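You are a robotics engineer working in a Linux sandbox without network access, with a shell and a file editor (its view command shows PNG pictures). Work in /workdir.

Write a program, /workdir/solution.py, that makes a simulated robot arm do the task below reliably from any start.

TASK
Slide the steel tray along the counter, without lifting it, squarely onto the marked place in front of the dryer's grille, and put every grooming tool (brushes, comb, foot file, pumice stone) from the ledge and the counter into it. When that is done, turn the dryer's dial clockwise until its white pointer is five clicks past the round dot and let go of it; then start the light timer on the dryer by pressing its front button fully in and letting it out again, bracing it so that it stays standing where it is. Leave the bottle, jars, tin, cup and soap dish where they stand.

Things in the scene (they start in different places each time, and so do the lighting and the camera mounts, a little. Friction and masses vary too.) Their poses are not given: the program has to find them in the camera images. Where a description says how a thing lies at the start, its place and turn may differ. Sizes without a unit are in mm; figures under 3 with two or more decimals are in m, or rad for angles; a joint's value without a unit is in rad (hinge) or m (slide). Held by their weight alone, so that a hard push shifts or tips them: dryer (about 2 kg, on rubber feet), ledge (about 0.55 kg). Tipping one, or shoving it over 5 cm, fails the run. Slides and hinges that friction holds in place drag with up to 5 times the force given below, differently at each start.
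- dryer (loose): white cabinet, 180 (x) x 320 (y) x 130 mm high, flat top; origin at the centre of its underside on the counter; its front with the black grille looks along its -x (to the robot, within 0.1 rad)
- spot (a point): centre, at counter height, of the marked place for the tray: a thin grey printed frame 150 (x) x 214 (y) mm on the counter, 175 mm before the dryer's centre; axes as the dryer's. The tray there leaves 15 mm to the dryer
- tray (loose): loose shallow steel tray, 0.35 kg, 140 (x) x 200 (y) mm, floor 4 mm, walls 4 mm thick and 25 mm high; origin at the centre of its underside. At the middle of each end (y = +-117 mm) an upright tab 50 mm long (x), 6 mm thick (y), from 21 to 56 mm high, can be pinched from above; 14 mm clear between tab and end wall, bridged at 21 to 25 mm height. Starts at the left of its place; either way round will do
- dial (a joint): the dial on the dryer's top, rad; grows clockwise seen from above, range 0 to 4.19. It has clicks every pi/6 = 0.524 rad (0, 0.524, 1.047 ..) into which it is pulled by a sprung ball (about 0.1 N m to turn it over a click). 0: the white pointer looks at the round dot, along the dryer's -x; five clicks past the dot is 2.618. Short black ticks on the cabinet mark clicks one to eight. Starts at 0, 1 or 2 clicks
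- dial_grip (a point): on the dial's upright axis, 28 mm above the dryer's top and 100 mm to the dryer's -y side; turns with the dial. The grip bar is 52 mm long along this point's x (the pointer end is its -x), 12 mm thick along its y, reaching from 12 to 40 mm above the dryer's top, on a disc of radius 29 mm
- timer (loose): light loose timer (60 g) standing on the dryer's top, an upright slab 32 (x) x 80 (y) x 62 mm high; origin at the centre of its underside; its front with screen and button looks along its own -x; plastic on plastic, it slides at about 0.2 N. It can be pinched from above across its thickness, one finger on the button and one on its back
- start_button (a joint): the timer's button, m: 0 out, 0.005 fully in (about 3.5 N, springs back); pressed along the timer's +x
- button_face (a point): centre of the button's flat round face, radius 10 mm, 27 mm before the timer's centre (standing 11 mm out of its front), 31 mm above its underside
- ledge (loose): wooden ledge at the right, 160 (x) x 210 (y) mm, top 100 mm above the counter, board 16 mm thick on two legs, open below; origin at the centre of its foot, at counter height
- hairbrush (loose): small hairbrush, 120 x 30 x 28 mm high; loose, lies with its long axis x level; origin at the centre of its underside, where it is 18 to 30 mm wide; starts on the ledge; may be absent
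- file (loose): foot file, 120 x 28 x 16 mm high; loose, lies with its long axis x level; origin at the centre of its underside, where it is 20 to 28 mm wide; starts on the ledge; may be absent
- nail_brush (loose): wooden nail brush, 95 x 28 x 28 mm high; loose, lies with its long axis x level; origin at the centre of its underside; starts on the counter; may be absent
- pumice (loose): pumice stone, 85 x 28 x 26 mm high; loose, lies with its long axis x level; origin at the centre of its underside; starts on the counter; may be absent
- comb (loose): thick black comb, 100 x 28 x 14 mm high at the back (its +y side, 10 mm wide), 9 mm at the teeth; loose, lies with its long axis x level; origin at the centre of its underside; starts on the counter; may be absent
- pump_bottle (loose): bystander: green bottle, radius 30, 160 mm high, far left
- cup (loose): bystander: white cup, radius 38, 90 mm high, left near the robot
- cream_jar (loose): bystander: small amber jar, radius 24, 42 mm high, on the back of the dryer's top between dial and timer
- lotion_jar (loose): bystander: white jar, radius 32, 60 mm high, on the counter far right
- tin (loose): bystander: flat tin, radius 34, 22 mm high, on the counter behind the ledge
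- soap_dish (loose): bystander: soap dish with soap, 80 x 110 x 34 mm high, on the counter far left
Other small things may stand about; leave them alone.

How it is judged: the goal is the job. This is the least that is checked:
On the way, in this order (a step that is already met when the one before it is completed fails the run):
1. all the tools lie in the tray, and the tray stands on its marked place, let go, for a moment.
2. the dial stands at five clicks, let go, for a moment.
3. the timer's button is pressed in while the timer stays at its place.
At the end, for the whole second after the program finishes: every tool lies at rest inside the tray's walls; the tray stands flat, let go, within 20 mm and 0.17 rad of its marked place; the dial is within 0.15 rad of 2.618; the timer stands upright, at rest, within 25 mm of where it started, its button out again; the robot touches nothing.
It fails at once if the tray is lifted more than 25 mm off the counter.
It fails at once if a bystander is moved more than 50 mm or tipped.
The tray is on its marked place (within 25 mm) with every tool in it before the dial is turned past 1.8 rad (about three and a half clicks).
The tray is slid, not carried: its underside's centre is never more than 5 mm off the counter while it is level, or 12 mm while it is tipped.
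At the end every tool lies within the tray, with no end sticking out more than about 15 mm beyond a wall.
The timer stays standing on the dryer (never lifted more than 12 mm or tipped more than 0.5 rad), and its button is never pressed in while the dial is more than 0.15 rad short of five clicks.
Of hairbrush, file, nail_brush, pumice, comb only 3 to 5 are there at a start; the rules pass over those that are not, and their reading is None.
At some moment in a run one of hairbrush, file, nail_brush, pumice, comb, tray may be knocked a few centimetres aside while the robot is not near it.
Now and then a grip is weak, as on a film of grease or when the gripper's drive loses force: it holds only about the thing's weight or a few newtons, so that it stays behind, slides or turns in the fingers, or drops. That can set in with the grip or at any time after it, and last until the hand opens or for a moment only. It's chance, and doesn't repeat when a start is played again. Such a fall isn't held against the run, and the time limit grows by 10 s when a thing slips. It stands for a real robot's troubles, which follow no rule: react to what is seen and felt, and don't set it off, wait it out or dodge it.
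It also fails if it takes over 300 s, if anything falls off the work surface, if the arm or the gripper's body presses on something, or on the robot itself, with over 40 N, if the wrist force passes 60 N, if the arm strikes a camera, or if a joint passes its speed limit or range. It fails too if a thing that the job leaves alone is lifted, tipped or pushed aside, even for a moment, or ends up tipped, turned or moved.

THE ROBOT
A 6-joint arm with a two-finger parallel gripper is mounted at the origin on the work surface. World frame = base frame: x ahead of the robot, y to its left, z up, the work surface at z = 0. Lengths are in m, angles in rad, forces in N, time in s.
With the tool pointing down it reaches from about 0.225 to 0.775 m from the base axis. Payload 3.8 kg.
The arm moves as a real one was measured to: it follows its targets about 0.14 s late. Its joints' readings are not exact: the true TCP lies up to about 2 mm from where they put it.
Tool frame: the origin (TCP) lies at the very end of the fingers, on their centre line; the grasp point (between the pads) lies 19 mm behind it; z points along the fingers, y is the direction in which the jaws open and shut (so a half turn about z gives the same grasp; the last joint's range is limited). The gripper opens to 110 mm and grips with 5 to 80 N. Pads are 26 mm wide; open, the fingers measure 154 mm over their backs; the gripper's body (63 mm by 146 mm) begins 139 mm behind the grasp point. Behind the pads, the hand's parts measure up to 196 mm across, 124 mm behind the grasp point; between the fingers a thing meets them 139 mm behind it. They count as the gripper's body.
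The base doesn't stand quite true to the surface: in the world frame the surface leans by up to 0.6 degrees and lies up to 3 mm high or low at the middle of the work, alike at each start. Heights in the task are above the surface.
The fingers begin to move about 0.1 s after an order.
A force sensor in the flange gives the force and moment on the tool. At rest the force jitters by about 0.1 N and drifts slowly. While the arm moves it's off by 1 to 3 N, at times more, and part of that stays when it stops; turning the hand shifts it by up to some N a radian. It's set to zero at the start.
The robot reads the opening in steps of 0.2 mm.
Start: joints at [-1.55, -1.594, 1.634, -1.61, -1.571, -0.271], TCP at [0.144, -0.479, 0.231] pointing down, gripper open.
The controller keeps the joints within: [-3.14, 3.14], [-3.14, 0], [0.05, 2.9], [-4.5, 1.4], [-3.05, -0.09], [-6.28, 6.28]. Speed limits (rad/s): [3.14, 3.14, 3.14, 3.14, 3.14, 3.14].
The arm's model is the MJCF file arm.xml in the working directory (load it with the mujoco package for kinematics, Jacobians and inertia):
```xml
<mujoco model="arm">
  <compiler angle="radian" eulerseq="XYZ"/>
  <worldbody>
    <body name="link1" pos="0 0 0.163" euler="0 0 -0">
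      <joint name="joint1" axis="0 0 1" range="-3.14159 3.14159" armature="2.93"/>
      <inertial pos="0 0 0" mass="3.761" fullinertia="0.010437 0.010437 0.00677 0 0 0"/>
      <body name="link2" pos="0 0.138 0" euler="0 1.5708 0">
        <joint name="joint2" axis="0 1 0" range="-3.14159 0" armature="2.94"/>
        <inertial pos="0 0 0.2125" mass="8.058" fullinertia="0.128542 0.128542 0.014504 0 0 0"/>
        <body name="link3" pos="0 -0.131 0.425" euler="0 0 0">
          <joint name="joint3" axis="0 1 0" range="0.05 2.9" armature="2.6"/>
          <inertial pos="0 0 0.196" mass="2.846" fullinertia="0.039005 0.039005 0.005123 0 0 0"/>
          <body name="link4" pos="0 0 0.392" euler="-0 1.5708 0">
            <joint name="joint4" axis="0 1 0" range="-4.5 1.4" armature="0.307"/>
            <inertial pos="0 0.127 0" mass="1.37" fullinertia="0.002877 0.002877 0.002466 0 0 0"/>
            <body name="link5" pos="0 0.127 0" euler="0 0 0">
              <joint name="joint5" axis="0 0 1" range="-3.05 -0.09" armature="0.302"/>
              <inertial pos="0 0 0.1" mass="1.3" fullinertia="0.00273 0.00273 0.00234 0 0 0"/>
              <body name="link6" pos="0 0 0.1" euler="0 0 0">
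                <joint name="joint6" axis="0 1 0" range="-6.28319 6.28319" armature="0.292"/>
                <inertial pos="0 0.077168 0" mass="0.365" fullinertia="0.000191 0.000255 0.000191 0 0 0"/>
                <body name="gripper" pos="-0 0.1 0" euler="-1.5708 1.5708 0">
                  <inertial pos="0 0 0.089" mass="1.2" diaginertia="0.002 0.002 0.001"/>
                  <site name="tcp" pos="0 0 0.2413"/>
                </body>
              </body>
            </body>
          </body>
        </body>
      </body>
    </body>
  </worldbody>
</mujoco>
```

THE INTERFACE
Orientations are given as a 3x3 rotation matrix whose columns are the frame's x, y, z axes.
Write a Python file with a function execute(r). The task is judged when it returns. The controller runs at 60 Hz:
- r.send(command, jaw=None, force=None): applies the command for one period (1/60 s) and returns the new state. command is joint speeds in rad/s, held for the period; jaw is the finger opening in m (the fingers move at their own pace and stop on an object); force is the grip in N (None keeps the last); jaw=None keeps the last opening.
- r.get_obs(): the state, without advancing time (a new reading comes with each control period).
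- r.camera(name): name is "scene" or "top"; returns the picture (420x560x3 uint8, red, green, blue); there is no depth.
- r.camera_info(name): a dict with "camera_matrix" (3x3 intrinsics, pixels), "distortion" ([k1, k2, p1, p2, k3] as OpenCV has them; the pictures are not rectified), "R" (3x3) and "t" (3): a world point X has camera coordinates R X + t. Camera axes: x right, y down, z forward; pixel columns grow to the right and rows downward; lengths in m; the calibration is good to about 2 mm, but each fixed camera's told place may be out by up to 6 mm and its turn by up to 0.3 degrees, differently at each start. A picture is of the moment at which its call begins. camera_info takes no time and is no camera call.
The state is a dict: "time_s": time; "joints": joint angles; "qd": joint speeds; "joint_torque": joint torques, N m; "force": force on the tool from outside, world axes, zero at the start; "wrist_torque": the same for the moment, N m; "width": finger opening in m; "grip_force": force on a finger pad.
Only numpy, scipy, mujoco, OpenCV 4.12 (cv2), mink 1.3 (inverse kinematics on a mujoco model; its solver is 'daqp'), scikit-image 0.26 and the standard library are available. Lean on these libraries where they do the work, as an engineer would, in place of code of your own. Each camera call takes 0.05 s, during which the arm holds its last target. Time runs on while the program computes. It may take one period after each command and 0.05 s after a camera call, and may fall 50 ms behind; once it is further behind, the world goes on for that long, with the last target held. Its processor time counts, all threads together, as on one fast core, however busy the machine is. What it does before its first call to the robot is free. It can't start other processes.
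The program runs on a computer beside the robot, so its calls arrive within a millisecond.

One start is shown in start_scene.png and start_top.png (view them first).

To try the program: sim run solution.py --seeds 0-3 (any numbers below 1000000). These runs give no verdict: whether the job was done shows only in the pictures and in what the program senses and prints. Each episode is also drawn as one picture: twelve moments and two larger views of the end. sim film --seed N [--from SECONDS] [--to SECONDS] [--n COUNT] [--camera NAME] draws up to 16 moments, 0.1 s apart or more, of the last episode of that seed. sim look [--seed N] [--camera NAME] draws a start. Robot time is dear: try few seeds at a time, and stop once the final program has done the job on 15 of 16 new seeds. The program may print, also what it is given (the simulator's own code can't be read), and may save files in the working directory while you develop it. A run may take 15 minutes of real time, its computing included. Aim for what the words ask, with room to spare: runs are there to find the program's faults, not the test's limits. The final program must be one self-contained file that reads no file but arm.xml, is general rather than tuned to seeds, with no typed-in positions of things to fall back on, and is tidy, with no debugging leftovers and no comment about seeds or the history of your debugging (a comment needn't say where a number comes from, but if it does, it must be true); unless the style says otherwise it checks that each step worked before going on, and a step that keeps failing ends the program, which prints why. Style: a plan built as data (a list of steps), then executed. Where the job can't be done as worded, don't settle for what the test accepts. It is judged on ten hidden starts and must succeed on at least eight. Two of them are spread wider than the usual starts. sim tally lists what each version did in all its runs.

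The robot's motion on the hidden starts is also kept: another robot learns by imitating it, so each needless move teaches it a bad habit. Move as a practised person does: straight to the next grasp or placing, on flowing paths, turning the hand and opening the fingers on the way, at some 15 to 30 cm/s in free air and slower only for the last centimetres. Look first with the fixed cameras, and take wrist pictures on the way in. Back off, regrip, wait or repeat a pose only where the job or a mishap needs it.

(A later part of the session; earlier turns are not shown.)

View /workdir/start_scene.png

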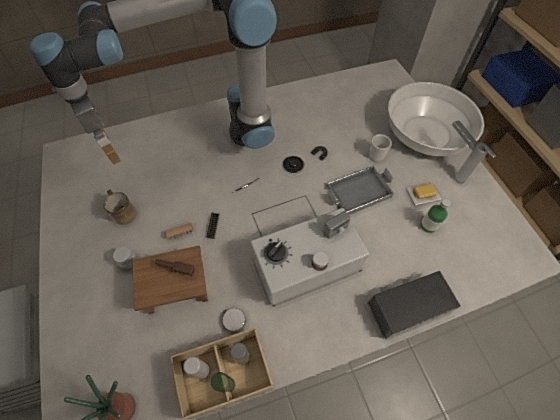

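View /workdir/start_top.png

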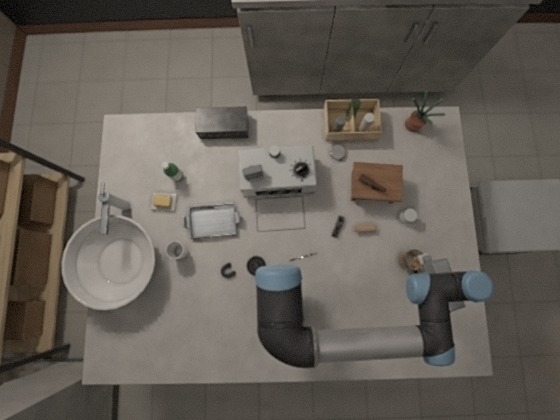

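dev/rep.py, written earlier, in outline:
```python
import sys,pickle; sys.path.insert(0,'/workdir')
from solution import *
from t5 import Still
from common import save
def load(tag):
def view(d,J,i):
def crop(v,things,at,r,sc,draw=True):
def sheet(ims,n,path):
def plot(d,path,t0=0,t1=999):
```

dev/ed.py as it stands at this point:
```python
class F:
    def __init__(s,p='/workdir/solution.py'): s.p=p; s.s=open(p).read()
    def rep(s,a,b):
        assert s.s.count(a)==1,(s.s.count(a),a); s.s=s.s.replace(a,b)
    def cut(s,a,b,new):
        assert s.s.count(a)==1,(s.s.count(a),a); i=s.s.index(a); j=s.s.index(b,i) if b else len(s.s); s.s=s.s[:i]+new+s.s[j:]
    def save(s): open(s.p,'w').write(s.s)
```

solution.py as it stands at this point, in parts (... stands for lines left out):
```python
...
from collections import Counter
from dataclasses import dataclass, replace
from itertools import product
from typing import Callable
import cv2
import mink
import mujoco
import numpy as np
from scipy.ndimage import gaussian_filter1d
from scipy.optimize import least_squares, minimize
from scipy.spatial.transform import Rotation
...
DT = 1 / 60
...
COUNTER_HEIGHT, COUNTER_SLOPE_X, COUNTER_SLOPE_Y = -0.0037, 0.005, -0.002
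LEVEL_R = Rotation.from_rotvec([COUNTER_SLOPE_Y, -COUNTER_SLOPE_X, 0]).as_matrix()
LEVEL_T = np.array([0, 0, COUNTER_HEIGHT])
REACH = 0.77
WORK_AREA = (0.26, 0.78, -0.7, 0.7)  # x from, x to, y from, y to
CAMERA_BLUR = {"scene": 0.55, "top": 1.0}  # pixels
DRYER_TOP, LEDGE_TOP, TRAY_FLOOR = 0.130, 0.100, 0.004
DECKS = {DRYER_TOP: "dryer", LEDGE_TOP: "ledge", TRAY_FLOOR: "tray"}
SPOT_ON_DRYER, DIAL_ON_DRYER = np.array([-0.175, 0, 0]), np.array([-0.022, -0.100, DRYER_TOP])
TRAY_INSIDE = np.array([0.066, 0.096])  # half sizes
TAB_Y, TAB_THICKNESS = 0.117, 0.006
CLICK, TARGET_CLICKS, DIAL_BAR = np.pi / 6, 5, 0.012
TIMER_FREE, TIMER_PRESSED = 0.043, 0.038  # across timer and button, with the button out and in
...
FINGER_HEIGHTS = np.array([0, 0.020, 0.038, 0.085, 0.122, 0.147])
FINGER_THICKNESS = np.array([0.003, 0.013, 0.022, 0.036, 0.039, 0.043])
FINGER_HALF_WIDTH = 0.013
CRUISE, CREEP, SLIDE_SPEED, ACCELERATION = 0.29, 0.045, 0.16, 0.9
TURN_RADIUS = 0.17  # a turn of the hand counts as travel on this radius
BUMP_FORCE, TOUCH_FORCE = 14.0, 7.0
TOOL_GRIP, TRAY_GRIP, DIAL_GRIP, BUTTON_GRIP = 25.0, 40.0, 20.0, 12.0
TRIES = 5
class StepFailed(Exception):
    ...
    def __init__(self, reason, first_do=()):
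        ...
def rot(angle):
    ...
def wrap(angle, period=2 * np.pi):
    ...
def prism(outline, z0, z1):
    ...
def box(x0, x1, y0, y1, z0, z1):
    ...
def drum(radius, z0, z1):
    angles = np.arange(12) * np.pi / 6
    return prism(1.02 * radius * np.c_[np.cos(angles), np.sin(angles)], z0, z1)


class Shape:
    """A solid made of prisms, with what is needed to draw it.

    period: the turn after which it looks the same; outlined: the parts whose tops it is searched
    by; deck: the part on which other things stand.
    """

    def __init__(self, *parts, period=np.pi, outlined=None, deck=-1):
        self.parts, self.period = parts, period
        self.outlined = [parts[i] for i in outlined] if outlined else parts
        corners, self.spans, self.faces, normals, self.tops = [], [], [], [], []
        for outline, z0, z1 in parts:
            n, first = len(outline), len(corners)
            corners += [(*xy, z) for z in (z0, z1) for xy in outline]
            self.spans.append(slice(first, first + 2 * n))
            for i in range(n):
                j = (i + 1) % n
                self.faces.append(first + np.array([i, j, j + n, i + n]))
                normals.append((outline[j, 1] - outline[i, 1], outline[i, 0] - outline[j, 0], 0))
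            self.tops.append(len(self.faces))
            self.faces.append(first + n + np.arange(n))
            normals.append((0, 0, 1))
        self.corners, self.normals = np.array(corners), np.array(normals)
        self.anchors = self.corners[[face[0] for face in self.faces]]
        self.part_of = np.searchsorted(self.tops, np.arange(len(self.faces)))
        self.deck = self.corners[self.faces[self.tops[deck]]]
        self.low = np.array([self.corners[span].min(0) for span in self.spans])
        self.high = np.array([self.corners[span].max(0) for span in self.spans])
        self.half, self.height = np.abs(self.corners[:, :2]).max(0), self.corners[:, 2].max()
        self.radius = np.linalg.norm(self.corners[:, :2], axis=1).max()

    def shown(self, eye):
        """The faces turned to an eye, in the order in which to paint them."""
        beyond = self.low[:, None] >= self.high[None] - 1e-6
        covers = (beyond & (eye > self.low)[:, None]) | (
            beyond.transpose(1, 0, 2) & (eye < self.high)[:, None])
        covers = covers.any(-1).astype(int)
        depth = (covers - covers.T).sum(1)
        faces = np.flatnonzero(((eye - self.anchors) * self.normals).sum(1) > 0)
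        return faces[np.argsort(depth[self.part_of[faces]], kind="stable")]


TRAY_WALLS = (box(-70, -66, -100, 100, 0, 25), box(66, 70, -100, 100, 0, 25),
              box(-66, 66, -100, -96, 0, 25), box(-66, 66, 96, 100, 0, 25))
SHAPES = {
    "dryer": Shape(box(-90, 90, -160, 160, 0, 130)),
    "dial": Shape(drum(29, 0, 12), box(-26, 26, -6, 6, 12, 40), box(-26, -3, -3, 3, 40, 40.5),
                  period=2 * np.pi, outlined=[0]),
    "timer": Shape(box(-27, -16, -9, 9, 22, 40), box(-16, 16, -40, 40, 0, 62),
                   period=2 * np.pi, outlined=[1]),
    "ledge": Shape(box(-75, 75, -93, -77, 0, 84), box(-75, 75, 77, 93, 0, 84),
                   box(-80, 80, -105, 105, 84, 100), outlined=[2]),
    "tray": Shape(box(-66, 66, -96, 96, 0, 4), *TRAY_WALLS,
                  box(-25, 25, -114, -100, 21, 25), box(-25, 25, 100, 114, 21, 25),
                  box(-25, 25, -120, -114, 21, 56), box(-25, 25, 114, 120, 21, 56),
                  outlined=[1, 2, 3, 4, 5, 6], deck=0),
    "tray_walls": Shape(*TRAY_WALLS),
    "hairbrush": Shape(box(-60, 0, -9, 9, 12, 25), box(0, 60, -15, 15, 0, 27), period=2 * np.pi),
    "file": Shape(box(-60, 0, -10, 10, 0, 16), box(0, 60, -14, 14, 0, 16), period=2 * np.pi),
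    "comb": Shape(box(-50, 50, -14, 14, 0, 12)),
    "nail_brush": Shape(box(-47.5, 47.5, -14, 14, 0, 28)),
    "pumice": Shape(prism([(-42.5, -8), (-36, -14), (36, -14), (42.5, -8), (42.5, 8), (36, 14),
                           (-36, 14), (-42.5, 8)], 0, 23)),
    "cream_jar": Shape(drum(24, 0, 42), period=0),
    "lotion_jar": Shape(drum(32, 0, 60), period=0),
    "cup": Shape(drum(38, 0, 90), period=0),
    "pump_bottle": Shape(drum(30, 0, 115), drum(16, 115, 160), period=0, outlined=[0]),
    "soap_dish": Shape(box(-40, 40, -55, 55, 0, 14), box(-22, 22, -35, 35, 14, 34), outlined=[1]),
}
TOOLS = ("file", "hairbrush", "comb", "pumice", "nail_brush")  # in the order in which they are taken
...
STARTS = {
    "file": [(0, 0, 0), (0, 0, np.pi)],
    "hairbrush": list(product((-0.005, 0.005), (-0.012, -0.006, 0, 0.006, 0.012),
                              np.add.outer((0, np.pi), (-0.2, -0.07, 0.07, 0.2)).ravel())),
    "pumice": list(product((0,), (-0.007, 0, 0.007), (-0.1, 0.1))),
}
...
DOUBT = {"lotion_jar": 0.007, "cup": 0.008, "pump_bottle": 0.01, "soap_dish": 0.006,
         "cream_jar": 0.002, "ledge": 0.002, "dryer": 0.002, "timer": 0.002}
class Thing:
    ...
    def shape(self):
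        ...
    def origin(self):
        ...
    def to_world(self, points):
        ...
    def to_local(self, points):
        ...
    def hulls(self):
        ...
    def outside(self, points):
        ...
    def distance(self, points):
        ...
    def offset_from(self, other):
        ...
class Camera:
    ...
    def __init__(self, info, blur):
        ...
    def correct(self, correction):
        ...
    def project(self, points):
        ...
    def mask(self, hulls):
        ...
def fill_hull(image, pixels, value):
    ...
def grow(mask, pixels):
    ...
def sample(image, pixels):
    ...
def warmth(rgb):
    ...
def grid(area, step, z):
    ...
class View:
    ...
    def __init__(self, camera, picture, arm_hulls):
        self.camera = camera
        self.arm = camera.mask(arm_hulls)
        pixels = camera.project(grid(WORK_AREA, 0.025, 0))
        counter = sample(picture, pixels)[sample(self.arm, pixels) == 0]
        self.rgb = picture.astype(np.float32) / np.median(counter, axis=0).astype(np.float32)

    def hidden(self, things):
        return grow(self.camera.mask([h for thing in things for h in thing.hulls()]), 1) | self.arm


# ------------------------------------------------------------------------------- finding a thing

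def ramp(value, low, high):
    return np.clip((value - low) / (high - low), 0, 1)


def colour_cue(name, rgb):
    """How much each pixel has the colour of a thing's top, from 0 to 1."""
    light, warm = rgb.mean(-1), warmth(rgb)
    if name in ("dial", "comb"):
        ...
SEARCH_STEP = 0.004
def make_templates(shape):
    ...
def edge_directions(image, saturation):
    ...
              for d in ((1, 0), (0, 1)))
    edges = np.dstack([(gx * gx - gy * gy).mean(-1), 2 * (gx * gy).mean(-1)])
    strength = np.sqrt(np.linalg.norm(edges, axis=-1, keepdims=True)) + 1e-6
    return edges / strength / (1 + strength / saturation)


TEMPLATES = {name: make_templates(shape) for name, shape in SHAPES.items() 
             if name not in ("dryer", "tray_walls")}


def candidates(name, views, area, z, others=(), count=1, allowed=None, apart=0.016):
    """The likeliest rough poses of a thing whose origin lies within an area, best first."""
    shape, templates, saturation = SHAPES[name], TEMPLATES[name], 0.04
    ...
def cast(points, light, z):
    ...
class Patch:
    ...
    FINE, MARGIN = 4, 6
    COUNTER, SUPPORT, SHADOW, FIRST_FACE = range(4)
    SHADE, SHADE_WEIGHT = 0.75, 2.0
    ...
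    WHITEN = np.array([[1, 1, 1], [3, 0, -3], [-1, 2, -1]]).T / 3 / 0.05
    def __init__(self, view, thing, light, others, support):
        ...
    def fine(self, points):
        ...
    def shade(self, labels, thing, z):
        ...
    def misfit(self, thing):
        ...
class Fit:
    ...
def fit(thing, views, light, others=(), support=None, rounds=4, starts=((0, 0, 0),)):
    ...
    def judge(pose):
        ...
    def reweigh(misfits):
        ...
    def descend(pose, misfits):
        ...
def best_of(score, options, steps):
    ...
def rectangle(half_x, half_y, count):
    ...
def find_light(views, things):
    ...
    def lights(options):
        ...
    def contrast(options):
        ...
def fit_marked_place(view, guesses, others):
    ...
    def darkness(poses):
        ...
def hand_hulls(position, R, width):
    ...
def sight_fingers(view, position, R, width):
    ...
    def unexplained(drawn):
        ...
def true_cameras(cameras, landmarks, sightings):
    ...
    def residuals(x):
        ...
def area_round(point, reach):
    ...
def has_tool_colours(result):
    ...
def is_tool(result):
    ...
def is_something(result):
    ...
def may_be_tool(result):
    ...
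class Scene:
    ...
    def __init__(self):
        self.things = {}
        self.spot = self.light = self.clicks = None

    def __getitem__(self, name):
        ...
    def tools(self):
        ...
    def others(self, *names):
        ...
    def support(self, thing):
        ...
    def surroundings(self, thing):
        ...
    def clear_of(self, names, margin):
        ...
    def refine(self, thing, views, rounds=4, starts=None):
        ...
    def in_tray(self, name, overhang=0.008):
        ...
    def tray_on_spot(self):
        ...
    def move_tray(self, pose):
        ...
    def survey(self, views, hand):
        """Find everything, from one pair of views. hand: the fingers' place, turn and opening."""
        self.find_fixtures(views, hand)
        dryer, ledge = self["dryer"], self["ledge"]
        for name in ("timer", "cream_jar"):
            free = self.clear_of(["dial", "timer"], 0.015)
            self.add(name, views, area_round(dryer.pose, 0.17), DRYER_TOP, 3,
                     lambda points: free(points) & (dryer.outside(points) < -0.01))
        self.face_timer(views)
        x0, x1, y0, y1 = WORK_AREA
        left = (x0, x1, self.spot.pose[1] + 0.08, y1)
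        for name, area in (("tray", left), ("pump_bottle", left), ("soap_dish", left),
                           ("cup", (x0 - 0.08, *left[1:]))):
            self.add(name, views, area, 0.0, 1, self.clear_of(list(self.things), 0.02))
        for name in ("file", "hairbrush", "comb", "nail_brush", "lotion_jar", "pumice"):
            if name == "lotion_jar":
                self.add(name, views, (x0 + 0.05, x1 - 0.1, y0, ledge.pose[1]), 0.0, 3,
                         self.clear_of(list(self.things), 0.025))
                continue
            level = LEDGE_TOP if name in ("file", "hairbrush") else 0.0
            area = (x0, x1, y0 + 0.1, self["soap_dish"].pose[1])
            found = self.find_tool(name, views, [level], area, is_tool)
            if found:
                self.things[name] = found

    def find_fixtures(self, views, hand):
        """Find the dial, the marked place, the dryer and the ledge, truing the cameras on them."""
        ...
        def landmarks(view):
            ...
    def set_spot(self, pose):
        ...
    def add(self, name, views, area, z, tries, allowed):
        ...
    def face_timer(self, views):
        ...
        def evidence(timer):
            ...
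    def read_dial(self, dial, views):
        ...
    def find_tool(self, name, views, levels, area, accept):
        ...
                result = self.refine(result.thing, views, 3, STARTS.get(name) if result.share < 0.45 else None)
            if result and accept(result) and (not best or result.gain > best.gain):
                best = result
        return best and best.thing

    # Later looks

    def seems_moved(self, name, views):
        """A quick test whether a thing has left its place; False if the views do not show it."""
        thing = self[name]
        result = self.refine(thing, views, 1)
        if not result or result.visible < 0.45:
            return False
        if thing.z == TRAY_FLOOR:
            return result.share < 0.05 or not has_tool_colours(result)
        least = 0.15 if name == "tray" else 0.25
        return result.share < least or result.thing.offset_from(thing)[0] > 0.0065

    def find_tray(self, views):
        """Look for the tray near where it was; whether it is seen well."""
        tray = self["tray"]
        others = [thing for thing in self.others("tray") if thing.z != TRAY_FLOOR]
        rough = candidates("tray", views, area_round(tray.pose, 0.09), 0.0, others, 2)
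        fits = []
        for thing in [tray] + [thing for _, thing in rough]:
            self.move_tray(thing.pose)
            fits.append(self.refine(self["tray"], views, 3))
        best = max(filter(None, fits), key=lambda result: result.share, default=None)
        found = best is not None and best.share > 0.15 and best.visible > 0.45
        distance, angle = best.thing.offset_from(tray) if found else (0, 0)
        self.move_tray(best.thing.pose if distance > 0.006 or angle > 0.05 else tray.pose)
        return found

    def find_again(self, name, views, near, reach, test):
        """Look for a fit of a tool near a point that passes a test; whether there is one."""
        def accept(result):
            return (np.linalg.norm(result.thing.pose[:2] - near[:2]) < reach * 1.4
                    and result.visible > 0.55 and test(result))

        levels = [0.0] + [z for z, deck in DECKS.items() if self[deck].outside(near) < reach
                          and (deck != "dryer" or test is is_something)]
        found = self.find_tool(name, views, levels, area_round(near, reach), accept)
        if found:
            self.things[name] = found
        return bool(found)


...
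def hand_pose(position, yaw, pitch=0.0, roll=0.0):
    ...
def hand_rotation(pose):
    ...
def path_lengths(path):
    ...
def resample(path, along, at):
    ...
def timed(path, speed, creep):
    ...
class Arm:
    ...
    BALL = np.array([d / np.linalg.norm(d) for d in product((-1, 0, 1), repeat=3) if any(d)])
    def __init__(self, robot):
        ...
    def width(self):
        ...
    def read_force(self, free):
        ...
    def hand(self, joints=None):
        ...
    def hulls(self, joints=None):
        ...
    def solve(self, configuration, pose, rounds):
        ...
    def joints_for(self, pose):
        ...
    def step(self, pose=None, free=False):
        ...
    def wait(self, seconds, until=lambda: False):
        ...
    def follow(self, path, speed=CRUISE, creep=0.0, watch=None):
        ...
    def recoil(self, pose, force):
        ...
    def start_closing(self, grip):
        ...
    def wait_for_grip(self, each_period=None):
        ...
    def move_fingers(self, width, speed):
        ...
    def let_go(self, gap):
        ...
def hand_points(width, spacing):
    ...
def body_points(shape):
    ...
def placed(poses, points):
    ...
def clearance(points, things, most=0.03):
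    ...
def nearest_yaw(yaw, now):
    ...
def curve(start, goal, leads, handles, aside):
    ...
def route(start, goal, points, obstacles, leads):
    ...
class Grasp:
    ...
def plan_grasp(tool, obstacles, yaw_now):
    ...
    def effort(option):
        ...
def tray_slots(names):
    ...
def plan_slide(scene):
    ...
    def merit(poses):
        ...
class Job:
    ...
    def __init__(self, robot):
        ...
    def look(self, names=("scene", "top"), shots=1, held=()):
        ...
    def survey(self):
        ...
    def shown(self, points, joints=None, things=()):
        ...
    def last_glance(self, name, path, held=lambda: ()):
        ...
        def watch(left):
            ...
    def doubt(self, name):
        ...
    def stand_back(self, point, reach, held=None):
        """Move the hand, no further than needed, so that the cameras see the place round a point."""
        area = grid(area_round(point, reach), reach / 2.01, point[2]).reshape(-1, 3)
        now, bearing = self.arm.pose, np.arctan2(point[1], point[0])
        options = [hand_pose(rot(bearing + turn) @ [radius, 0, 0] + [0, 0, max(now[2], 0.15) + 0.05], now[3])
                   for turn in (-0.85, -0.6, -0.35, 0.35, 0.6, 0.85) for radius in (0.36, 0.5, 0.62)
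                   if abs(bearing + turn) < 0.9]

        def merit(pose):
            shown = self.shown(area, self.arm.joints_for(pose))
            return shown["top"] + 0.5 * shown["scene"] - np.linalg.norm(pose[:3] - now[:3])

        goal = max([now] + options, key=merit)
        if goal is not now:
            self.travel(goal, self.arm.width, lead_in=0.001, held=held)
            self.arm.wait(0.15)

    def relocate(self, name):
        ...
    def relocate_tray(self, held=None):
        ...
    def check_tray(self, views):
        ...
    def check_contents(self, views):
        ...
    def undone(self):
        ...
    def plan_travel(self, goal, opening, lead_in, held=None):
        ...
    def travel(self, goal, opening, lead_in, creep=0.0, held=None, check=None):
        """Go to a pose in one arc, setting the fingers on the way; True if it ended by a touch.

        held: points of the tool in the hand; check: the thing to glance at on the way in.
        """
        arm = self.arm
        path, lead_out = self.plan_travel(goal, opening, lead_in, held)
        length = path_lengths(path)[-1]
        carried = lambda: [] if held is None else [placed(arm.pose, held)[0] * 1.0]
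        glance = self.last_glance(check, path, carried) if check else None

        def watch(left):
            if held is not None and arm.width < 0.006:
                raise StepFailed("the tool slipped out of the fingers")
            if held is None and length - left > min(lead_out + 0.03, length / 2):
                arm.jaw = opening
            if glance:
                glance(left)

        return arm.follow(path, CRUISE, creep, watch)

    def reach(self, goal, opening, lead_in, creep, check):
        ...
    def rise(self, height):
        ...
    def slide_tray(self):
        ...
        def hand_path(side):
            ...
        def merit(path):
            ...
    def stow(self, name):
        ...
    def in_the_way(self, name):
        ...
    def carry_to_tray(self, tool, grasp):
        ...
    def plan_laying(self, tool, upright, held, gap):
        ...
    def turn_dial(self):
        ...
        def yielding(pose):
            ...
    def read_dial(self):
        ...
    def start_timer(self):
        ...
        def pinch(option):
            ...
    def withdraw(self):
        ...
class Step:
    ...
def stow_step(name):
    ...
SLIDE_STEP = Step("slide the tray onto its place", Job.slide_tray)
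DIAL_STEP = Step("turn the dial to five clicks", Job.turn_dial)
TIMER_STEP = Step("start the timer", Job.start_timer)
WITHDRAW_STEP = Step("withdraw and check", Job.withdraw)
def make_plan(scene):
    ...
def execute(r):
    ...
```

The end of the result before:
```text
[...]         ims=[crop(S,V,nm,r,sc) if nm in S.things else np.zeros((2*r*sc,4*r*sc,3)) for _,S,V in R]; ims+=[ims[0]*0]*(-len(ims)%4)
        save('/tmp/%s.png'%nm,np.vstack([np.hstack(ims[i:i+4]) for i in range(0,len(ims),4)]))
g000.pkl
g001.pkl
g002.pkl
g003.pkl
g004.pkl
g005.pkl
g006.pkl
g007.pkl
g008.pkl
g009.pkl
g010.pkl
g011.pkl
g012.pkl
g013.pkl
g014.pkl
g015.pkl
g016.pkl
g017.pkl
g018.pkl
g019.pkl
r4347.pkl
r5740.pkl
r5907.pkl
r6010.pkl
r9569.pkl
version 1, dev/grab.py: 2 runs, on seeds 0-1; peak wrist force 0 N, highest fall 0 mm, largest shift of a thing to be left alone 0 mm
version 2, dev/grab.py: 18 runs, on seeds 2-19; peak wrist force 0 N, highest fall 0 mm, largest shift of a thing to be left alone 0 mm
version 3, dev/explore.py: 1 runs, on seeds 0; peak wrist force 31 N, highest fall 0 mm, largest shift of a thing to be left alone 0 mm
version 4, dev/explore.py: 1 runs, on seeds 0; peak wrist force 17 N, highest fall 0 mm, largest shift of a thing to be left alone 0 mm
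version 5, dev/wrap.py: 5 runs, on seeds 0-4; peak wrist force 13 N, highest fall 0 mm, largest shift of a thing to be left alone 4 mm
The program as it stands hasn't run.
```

```bash
cd /workdir && sed -n 1500,1650p solution.py; sim --help 2>&1 | head -30
```

```text
    def turn_dial(self):
        arm, scene = self.arm, self.scene
        if self.undone():
            raise StepFailed("the tray is not ready", self.undone())
        if scene.clicks is None:
            self.read_dial()
        if scene.clicks == TARGET_CLICKS:
            return
        dial = scene["dial"]
        goal = hand_pose(dial.origin + [0, 0, 0.017], nearest_yaw(dial.pose[2], arm.pose[3]))
        self.reach(goal, 0.04, 0.03, 0.015, None)
        self.check_tray(self.look())
        if self.undone():
            raise StepFailed("the tray is not ready", self.undone())

        rest, offset = arm.force[:2], np.zeros(6)

        def yielding(pose):
            """The pose, given way sideways so that the hand turns about the dial's own axis."""
            push = arm.force[:2] - rest
            offset[:2] += 0.0006 * DT * push * ramp(np.linalg.norm(push), 1.0, 3.0)
            return pose + offset

        arm.start_closing(8.0)
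        arm.wait_for_grip(lambda: yielding(goal))
        arm.grip = DIAL_GRIP
        turned = goal - [0, 0, 0, (TARGET_CLICKS - scene.clicks) * CLICK, 0, 0]
        scene.clicks, holding = None, True
        for pose in [*timed(np.array([goal, turned]), 1.3 * TURN_RADIUS, 0), *[turned] * 9]:
            arm.step(yielding(pose))
            holding = 0.008 < arm.width < DIAL_BAR + 0.009 and np.linalg.norm(arm.force) < 30
            if not holding:
                break
        arm.let_go(0.02)
        dial.pose = np.r_[arm.pose[:2], dial.pose[2] + arm.pose[3] - goal[3]]
        if not holding:
            raise StepFailed("the dial did not follow the fingers")

    def read_dial(self):
        """Read the dial's setting, moving the hand out of the way if it hides the pointer."""
        scene = self.scene
        scene.clicks, scene.things["dial"] = scene.read_dial(scene["dial"], self.look())
        if scene.clicks is None:
            self.stand_back(scene["dial"].origin, 0.04)
            scene.clicks, scene.things["dial"] = scene.read_dial(scene["dial"], self.look())
        if scene.clicks is None:
            raise StepFailed("the dial cannot be seen")

    def start_timer(self):
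        """Pinch the timer between its button and its back, so that the finger behind braces it."""
        arm, scene = self.arm, self.scene
        timer = scene["timer"]
        yaw = nearest_yaw(timer.pose[2] + np.pi / 2, arm.pose[3])

        def pinch(option):
            opening, along, tips = option
            pose = hand_pose(timer.to_world([(0.032 - TIMER_FREE) / 2, along, tips]), yaw)
            room = clearance(placed(pose, hand_points(opening, 0.006)), scene.others("timer"))[0]
            return min(room, (opening - TIMER_FREE) / 2) - 0.2 * abs(along) - 0.15 * tips, pose, opening

        _, goal, opening = max(map(pinch, product((0.08, 0.072, 0.064, 0.058, 0.053), (0, -0.007, 0.007),
                                                  (0.014, 0.021))), key=lambda option: option[0])
        if np.linalg.norm(arm.pose[:3] - goal[:3]) > 0.002:
            self.reach(goal, opening, 0.052, 0.02, None)
        self.read_dial()
        if scene.clicks != TARGET_CLICKS:
            raise StepFailed(f"the dial stands at {scene.clicks} clicks", [DIAL_STEP])
        if np.linalg.norm(arm.pose[:3] - goal[:3]) > 0.002:
            self.reach(goal, opening, 0.052, 0.02, None)
        arm.grip = BUTTON_GRIP
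        arm.move_fingers(TIMER_PRESSED - 0.006, 0.09)
        arm.start_closing(BUTTON_GRIP)
        arm.wait_for_grip()
        arm.wait(0.2)
        pinched, force = arm.width, arm.state["grip_force"]
        arm.move_fingers(TIMER_FREE + 0.006, 0.07)
        arm.jaw = opening
        arm.wait(0.2)
        if not (TIMER_PRESSED - 0.003 < pinched < TIMER_PRESSED and force > BUTTON_GRIP / 2):
            raise StepFailed(f"the button did not go in ({pinched * 1000:.1f} mm at {force:.1f} N)")

    def withdraw(self):
        """Take the hand away and make sure that all is as it should be."""
        self.stand_back(self.scene.spot.origin, 0.12)
        views = self.look()
        self.check_tray(views)
        if self.undone():
            raise StepFailed("the tray was disturbed", self.undone())
        result = self.scene.refine(self.scene["timer"], views)
        if result and (result.share < 0.2 or result.thing.offset_from(self.scene["timer"])[0] > 0.02):
            raise StepFailed("the timer no longer stands at its place")


# -------------------------------------------------------------------------------------- the plan

@dataclass(frozen=True)
class Step:
    label: str
    action: Callable
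    arguments: tuple = ()


def stow_step(name):
    return Step(f"put the {name} in the tray", Job.stow, (name,))


SLIDE_STEP = Step("slide the tray onto its place", Job.slide_tray)
DIAL_STEP = Step("turn the dial to five clicks", Job.turn_dial)
TIMER_STEP = Step("start the timer", Job.start_timer)
WITHDRAW_STEP = Step("withdraw and check", Job.withdraw)


def make_plan(scene):
    """The job as a list of steps. Tools that lie in the tray's way go in before it is slid."""
    swept = [Thing("tray", pose) for pose in plan_slide(scene)[3::2]]
    first = [name for name in scene.tools
             if clearance(scene[name].to_world(body_points(scene[name].shape))[None], swept)[0] < -0.003]
    later = [name for name in scene.tools if name not in first]
    return [*map(stow_step, first), SLIDE_STEP, *map(stow_step, later),
            DIAL_STEP, TIMER_STEP, WITHDRAW_STEP]


def execute(r):
    job = Job(r)
    try:
        job.survey()
    except StepFailed as failure:
        print(f"Giving up before starting: {failure}.")
        return
    plan, failures = make_plan(job.scene), Counter()
    while plan:
        step = plan[0]
        try:
            step.action(job, *step.arguments)
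        except StepFailed as failure:
            failures[step] += 1
            print(f"{job.arm.state['time_s']:5.1f} s  could not {step.label}: {failure}")
            if failures[step] >= TRIES:
                print(f"Giving up after {TRIES} tries to {step.label}.")
                return
            plan = failure.first_do + plan
        else:
            print(f"{job.arm.state['time_s']:5.1f} s  done: {step.label}")
            plan.pop(0)
usage: sim [-h] {run,look,film,tally} ...

positional arguments:
  {run,look,film,tally}

options:
  -h, --help            show this help message and exit
```

```bash
cd /workdir && export OPENBLAS_NUM_THREADS=1 OMP_NUM_THREADS=1; cat > dev/cor.py <<'E'
from rep import *
def detail(v):
    g=np.log(v.rgb.mean(-1)+.08); return cv2.GaussianBlur(g,(0,0),.7)-cv2.GaussianBlur(g,(0,0),2.5)
def cor(S,t,a,b):
    cam=a.camera
    m=grow(cam.mask((replace(t,name='tray_walls') if t.name=='tray' else t).hulls()),2)
    u=m>grow(a.arm|b.arm,2)
    if u.sum()<20: return 'hid'
    x,y=detail(a)[u],detail(b)[u]
    return '%.2f(%.2f)'%((x*y).sum()/np.sqrt((x*x).sum()*(y*y).sum()),u.sum()/m.sum())
for tag in sys.argv[1:]:
    d,J=load(tag); print(tag); ref={}
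    V0={'scene':view(d,J,0),'top':view(d,J,2)}
    for c in d['calls']:
        n=c['name']; p,z=c['things'][n]; t=Thing(n,p,z); s=''
        if z==TRAY_FLOOR: continue
        for i in range(c['pic']-c['nv'],c['pic']):
            cn=d['P'][i][0]; v=view(d,J,i); key=(n,cn)
            moved0=n=='tray' and np.linalg.norm(p[:2]-d['calls'][0]['things']['tray'][0][:2])>.01
            r=ref.get(key) if moved0 else V0[cn]
            s+=' %s %s'%(cn,cor(J.scene,t,r,v) if r else '-')
            if moved0 and not c['moved']: ref[key]=v
        f=c['fit']; print('%5.1f %-10s %s'%(c['t'],n,'MOVED' if c['moved'] else '     '),f and 'share %.2f vis %.2f d %.1f'%(f[0],f[2],np.linalg.norm(f[3][:2])*1000),s)
E
python dev/cor.py 6010 4347 9569 5907
```

```text
6010
  6.7 tray             share 0.62 vis 1.00 d 0.2  scene 0.99(1.00)
 10.1 tray             share 0.32 vis 0.61 d 1.6  scene - top -
 11.5 hairbrush        share 0.57 vis 0.80 d 3.5  scene 0.89(0.67)
 12.5 tray             share 0.37 vis 0.99 d 1.8  scene 0.98(0.75) top 0.96(0.57)
 14.3 tray             share 0.24 vis 0.46 d 3.4  scene 0.96(0.96)
 15.9 comb             share 0.67 vis 0.98 d 0.4  scene 0.99(0.76)
 17.1 tray             share 0.33 vis 0.93 d 1.9  scene 0.96(0.96) top 0.79(0.99)
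 18.9 tray             share 0.34 vis 0.93 d 1.9  scene 1.00(1.00) top 0.98(0.99)
 20.2 tray             share 0.29 vis 0.43 d 4.0  scene 0.94(0.90)
 23.8 tray             share 0.38 vis 0.93 d 1.8  scene 0.94(0.90) top 0.90(1.00)
 25.7 tray             share 0.30 vis 0.41 d 5.0  scene 0.95(0.91)
 28.5 nail_brush       share 0.60 vis 0.76 d 0.1  scene 0.96(0.59)
 29.5 tray             share 0.34 vis 0.85 d 1.9  scene 0.91(0.91) top 0.76(0.85)
 31.3 tray             share 0.24 vis 0.37 d 3.2  scene 0.94(0.96)
 34.5 tray             share 0.64 vis 0.84 d 5.6  scene 0.94(0.40) top 0.51(0.71)
 43.3 tray             share 0.46 vis 0.93 d 1.2  scene 0.98(0.45) top 0.93(0.86)
4347
  5.8 tray             share 0.56 vis 0.97 d 0.6  scene 0.91(1.00)
  9.6 tray             share 0.46 vis 0.55 d 0.0  scene - top -
 10.5 file             share 0.46 vis 0.99 d 0.8  scene 0.89(0.94)
 11.3 tray             share 0.55 vis 0.99 d 0.2  scene 0.99(0.70) top 0.80(0.52)
 12.7 tray             share 0.62 vis 0.43 d 2.2  scene 0.97(0.82)
 15.4 hairbrush        share 0.44 vis 0.91 d 0.0  scene 0.82(0.85)
 16.4 tray             share 0.53 vis 0.95 d 0.2  scene 0.96(0.82) top 0.95(0.99)
 18.1 tray             share 0.59 vis 0.38 d 2.5  scene 0.97(0.84)
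 21.0 comb             share 0.68 vis 0.99 d 0.2  scene 0.95(1.00)
 21.9 tray             share 0.55 vis 0.89 d 0.2  scene 0.88(0.84) top 0.84(0.99)
 24.8 tray             share 0.59 vis 0.54 d 0.9  top 0.79(0.55) top 0.98(0.55)
 26.6 comb             share 0.69 vis 0.99 d 0.8  scene 0.22(0.93)
 27.3 tray             share 0.55 vis 0.89 d 0.2  scene 0.99(1.00) top 0.78(0.55)
 29.8 tray             None  scene 0.97(0.72)
 32.8 pumice           share 0.53 vis 0.87 d 0.8  scene 0.89(0.69)
 33.7 tray             share 0.58 vis 0.89 d 0.4  scene 0.95(0.72) top 0.97(1.00)
 35.6 tray             share 0.59 vis 0.41 d 1.8  scene 0.99(0.84)
 38.4 nail_brush       share 0.52 vis 0.96 d 0.1  scene 0.97(0.87)
 39.5 tray             share 0.46 vis 0.89 d 1.3  scene 0.91(0.84) top 0.80(0.96)
 41.2 tray             share 0.52 vis 0.48 d 1.7  scene 0.93(1.00)
 44.5 tray             share 0.65 vis 0.69 d 1.6  scene 0.98(0.09) top 0.69(0.70)
 52.6 tray             share 0.54 vis 0.87 d 2.0  scene -0.12(0.09) top 0.74(0.73)
9569
  6.4 tray             share 0.67 vis 0.91 d 1.0  scene 0.99(1.00)
  9.4 tray             share 0.46 vis 0.57 d 1.9  scene - top -
 10.5 file             share 0.55 vis 0.88 d 0.3  scene 0.94(0.80)
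 11.3 tray             share 0.46 vis 0.99 d 1.9  scene 0.99(0.74) top 0.98(0.55)
 12.9 tray             share 0.59 vis 0.47 d 4.2  scene 0.97(0.86)
 15.7 hairbrush  MOVED share 0.24 vis 0.91 d 4.2  scene 0.92(0.83)
 18.6 tray             share 0.44 vis 0.76 d 1.7  top 0.96(0.77) top 0.99(0.77)
 20.7 hairbrush        share 0.30 vis 1.00 d 2.8  scene 0.93(1.00)
 21.7 tray             share 0.46 vis 0.93 d 1.9  scene 0.95(0.86) top 0.98(0.77)
 23.4 tray             share 0.55 vis 0.41 d 3.6  scene 0.99(0.94)
 26.4 comb             share 0.64 vis 0.90 d 3.7  scene 0.97(0.76)
 27.1 tray             share 0.45 vis 0.86 d 2.0  scene 0.90(0.94) top 0.88(1.00)
 29.4 tray             share 0.43 vis 0.36 d 2.0  scene 0.93(0.81)
 32.1 pumice           share 0.56 vis 0.73 d 1.1  scene 0.99(0.62)
 33.0 tray             share 0.50 vis 0.86 d 2.0  scene 0.92(0.81) top 0.98(1.00)
 34.8 tray             share 0.27 vis 0.33 d 3.0  scene 0.91(0.83)
 37.1 nail_brush       share 0.31 vis 0.94 d 0.3  scene 0.52(0.83)
 38.3 tray       MOVED share 0.15 vis 0.86 d 2.5  scene 0.25(0.83) top 0.11(1.00)
 40.3 tray             share 0.43 vis 0.34 d 0.2  scene 0.36(0.69)
 41.8 tray             None  scene 0.89(0.67)
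 44.0 tray             share 0.44 vis 0.32 d 0.9  scene 0.50(0.81) top 0.81(0.30)
 46.1 tray             share 0.52 vis 0.77 d 0.7  scene 0.91(0.25) top 0.96(0.27)
 54.0 tray             share 0.58 vis 0.84 d 0.5  scene 0.99(0.41) top 0.98(0.86)
5907
  5.3 tray             share 0.53 vis 1.00 d 0.2  scene 0.92(1.00)
  8.4 tray             share 0.35 vis 0.56 d 1.7  scene - top -
  9.6 hairbrush        share 0.33 vis 1.00 d 0.0  scene 0.87(1.00)
 10.6 tray             share 0.31 vis 0.98 d 1.0  scene 0.94(0.74) top 0.84(0.52)
 12.3 tray             share 0.38 vis 0.36 d 1.9  scene 0.94(0.80)
 15.5 pumice           share 0.64 vis 0.90 d 1.9  scene 0.91(0.74)
 16.4 tray             share 0.44 vis 0.91 d 0.6  scene 0.94(0.80) top 0.57(1.00)
 18.7 tray             share 0.45 vis 0.41 d 1.3  scene 0.93(0.86)
 21.6 nail_brush       share 0.58 vis 0.98 d 0.2  scene 0.99(0.88)
 22.6 tray             share 0.46 vis 0.91 d 1.2  scene 0.90(0.86) top 0.74(1.00)
 24.7 tray             share 0.37 vis 0.37 d 0.4  scene 0.90(0.84)
 27.9 tray             share 0.50 vis 0.91 d 2.3  scene 0.93(0.33) top 0.64(0.93)
 35.6 tray             share 0.46 vis 0.91 d 0.5  scene 0.84(0.33) top 0.89(0.93)
```

```bash
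cd /workdir/dev && cat > e1.py <<'E'
from ed import F
f=F()
f.rep('''        self.rgb = picture.astype(np.float32) / np.median(counter, axis=0).astype(np.float32)
''','''        self.rgb = picture.astype(np.float32) / np.median(counter, axis=0).astype(np.float32)
        light = np.log(cv2.cvtColor(self.rgb, cv2.COLOR_RGB2GRAY) + 0.08)
        self.detail = cv2.GaussianBlur(light, (0, 0), 0.7) - cv2.GaussianBlur(light, (0, 0), 2.5)
''')
f.rep('''

# ------------------------------------------------------------------------------- finding a thing
''','''

def has_moved(thing, before, now):
    """Whether a thing has moved between two views of one camera; None if they leave that open."""
    outline, reach = grow(now.camera.mask(thing.hulls()), 2), 20
    used = outline > grow(before.arm | now.arm, 2)
    if used.sum() <= 0.45 * outline.sum():
        return None
    x, y, w, h = cv2.boundingRect(outline)
    window = np.s_[y:y + h, x:x + w]
    around = np.pad(now.detail, reach, mode="reflect")[y:y + h + 2 * reach, x:x + w + 2 * reach]
    match = cv2.matchTemplate(around, before.detail[window], cv2.TM_CCORR_NORMED,
                              mask=used[window].astype(np.uint8))
    in_place = match[reach - 1:reach + 2, reach - 1:reach + 2].max()
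    if in_place < 0.3 or match.max() > max(in_place, 0.55) + 0.03:
        return True
    return False if in_place > 0.68 else None


# ------------------------------------------------------------------------------- finding a thing
''')
f.rep('''        self.spot = self.light = self.clicks = None
''','''        self.spot = self.light = self.clicks = None
        self.last_seen = {}  # (name, camera): the thing's pose, and a view that shows it there
''')
f.rep('''            if found:
                self.things[name] = found

    def find_fixtures''','''            if found:
                self.things[name] = found
        for name in ("tray", *self.tools):
            self.remember(name, views)

    def find_fixtures''')
f.cut('''    def seems_moved(self''','''    def find_tray(self''','''    def body(self, name):
        """The part of a thing by which it is recognised: of the tray, that is its walls."""
        return replace(self[name], name="tray_walls") if name == "tray" else self[name]

    def remember(self, name, views):
        """Keep the views that show most of a thing, to compare later ones with."""
        for view in views:
            outline = view.camera.mask(self.body(name).hulls())
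            if (outline > view.arm).sum() > (0.75 if self.earlier(name, view) else 0.5) * outline.sum():
                self.last_seen[name, view.camera] = self[name].pose.copy(), view

    def earlier(self, name, view):
        """An earlier view from the same camera that shows a thing at its present pose, or None."""
        pose, before = self.last_seen.get((name, view.camera), (None, None))
        return before if np.array_equal(pose, self[name].pose) else None

    def seems_moved(self, name, views):
        """A quick test whether a thing has left its place; False if the views do not show it."""
        thing = self[name]
        if thing.z == TRAY_FLOOR:
            result = self.refine(thing, views, 1)
            return bool(result and result.visible > 0.45
                        and (result.share < 0.05 or not has_tool_colours(result)))
        verdicts = {has_moved(self.body(name), self.earlier(name, view), view)
                    for view in views if self.earlier(name, view)} - {None}
        if len(verdicts) == 1:
            moved = verdicts.pop()
        else:
            result = self.refine(thing, views, 1)
            if not result or result.visible < 0.45:
                return False
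            moved = result.share < 0.2 or result.thing.offset_from(thing)[0] > 0.0065
        if not moved:
            self.remember(name, views)
        return moved

''')
f.rep('''        self.move_tray(best.thing.pose if distance > 0.006 or angle > 0.05 else tray.pose)
        return found''','''        self.move_tray(best.thing.pose if distance > 0.006 or angle > 0.05 else tray.pose)
        if found:
            self.remember("tray", views)
        return found''')
f.rep('''        if found:
            self.things[name] = found
        return bool(found)''','''        if found:
            self.things[name] = found
            self.remember(name, views)
        return bool(found)''')
f.rep("self.travel(goal, self.arm.width, lead_in=0.001, held=held)","self.travel(goal, self.arm.jaw if held is None else self.arm.width, 0.001, held=held)")
f.rep("[placed(arm.pose, held)[0] * 1.0]","[placed(arm.pose, held)[0]]")
f.save()
E
python e1.py; cd ..; export OPENBLAS_NUM_THREADS=1 OMP_NUM_THREADS=1; cat > dev/cor.py <<'E'
from rep import *
import solution as so,time
mt=cv2.matchTemplate; LG=[]
def mt2(*a,**k):
    m=mt(*a,**k)
    if 'mask' in k: LG.append('%.2f/%.2f'%(m[19:22,19:22].max(),m.max()))
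    return m
cv2.matchTemplate=mt2
for tag in sys.argv[1:]:
    d,J=load(tag); print(tag); S=J.scene
    def setT(c): S.things={k:Thing(k,p,z) for k,(p,z) in c['things'].items()}
    setT(d['calls'][0])
    for n in ['tray']+S.tools: S.remember(n,[view(d,J,0),view(d,J,2)])
    for c in d['calls']:
        setT(c); n=c['name']
        if S[n].z==TRAY_FLOOR: continue
        V=[view(d,J,i) for i in range(c['pic']-c['nv'],c['pic'])]; LG.clear(); t=time.process_time(); m=S.seems_moved(n,V)
        print('%5.1f %-10s %s %s'%(c['t'],n,'MOVED' if c['moved'] else '     ','MOVED' if m else '     '),LG,'%.0fms'%((time.process_time()-t)*1000))
E
python dev/cor.py 6010 4347 9569 5907
```

```text
6010
  6.7 tray                   ['0.99/0.99'] 5ms
 10.1 tray                   [] 45ms
 11.5 hairbrush              ['0.89/0.89'] 3ms
 12.5 tray                   ['0.98/0.98', '0.96/0.96'] 7ms
 14.3 tray                   ['0.96/0.96'] 4ms
 15.9 comb                   ['0.99/0.99'] 3ms
 17.1 tray                   ['0.96/0.96', '0.79/0.79'] 7ms
 18.9 tray                   ['1.00/1.00', '0.98/0.98'] 7ms
 20.2 tray                   ['0.94/0.94'] 4ms
 23.8 tray                   ['0.94/0.94', '0.90/0.90'] 7ms
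 25.7 tray                   ['0.95/0.95'] 4ms
 28.5 nail_brush             ['0.96/0.96'] 3ms
 29.5 tray                   ['0.91/0.91', '0.76/0.76'] 7ms
 31.3 tray                   ['0.94/0.94'] 4ms
 34.5 tray                   ['0.51/0.51'] 27ms
 43.3 tray                   ['0.91/0.91', '0.93/0.93'] 7ms
4347
  5.8 tray                   ['0.91/0.91'] 4ms
  9.6 tray                   [] 23ms
 10.5 file                   ['0.89/0.89'] 3ms
 11.3 tray                   ['0.99/0.99', '0.83/0.83'] 7ms
 12.7 tray                   ['0.97/0.97'] 4ms
 15.4 hairbrush              ['0.82/0.82'] 3ms
 16.4 tray                   ['0.96/0.96', '0.95/0.95'] 7ms
 18.1 tray                   ['0.97/0.97'] 4ms
 21.0 comb                   ['0.95/0.95'] 3ms
 21.9 tray                   ['0.88/0.88', '0.84/0.84'] 7ms
 24.8 tray                   ['0.79/0.79', '0.78/0.78'] 6ms
 26.6 comb                   [] 10ms
 27.3 tray                   ['0.99/0.99', '0.99/0.99'] 7ms
 29.8 tray                   ['0.97/0.97'] 4ms
 32.8 pumice                 ['0.89/0.89'] 3ms
 33.7 tray                   ['0.95/0.95', '0.97/0.97'] 7ms
 35.6 tray                   ['0.99/0.99'] 4ms
 38.4 nail_brush             ['0.97/0.97'] 3ms
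 39.5 tray                   ['0.91/0.91', '0.80/0.80'] 7ms
 41.2 tray                   ['0.93/0.93'] 4ms
 44.5 tray                   ['0.70/0.70'] 5ms
 52.6 tray                   ['0.76/0.76', '0.74/0.74'] 7ms
9569
  6.4 tray                   ['0.99/0.99'] 4ms
  9.4 tray                   [] 42ms
 10.5 file                   ['0.94/0.94'] 3ms
 11.3 tray                   ['0.99/0.99', '0.98/0.98'] 7ms
 12.9 tray                   ['0.97/0.97'] 4ms
 15.7 hairbrush  MOVED       ['0.92/0.92'] 3ms
 18.6 tray                   ['0.96/0.96', '0.96/0.96'] 7ms
 20.7 hairbrush              [] 12ms
 21.7 tray                   ['0.95/0.95', '0.98/0.98'] 7ms
 23.4 tray                   ['0.99/0.99'] 4ms
 26.4 comb                   ['0.97/0.97'] 3ms
 27.1 tray                   ['0.90/0.90', '0.88/0.88'] 7ms
 29.4 tray                   ['0.93/0.93'] 4ms
 32.1 pumice                 ['0.99/0.99'] 3ms
 33.0 tray                   ['0.92/0.92', '0.98/0.98'] 7ms
 34.8 tray                   ['0.91/0.91'] 4ms
 37.1 nail_brush             ['0.53/0.53'] 12ms
 38.3 tray       MOVED MOVED ['0.24/0.43', '0.18/0.62'] 6ms
 40.3 tray                   [] 23ms
 41.8 tray                   [] 4ms
 44.0 tray                   ['0.73/0.73'] 5ms
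 46.1 tray                   ['0.75/0.75'] 5ms
 54.0 tray                   ['0.81/0.81', '0.98/0.98'] 7ms
5907
  5.3 tray                   ['0.92/0.92'] 4ms
  8.4 tray                   [] 42ms
  9.6 hairbrush              ['0.87/0.87'] 3ms
 10.6 tray                   ['0.94/0.94', '0.84/0.84'] 7ms
 12.3 tray                   ['0.94/0.94'] 4ms
 15.5 pumice                 ['0.91/0.91'] 3ms
 16.4 tray                   ['0.94/0.94', '0.57/0.57'] 7ms
 18.7 tray                   ['0.94/0.94'] 4ms
 21.6 nail_brush             ['0.99/0.99'] 3ms
 22.6 tray                   ['0.90/0.90', '0.75/0.75'] 7ms
 24.7 tray                   ['0.90/0.90'] 4ms
 27.9 tray                   ['0.64/0.64'] 26ms
 35.6 tray                   ['0.85/0.85', '0.89/0.89'] 7ms
```

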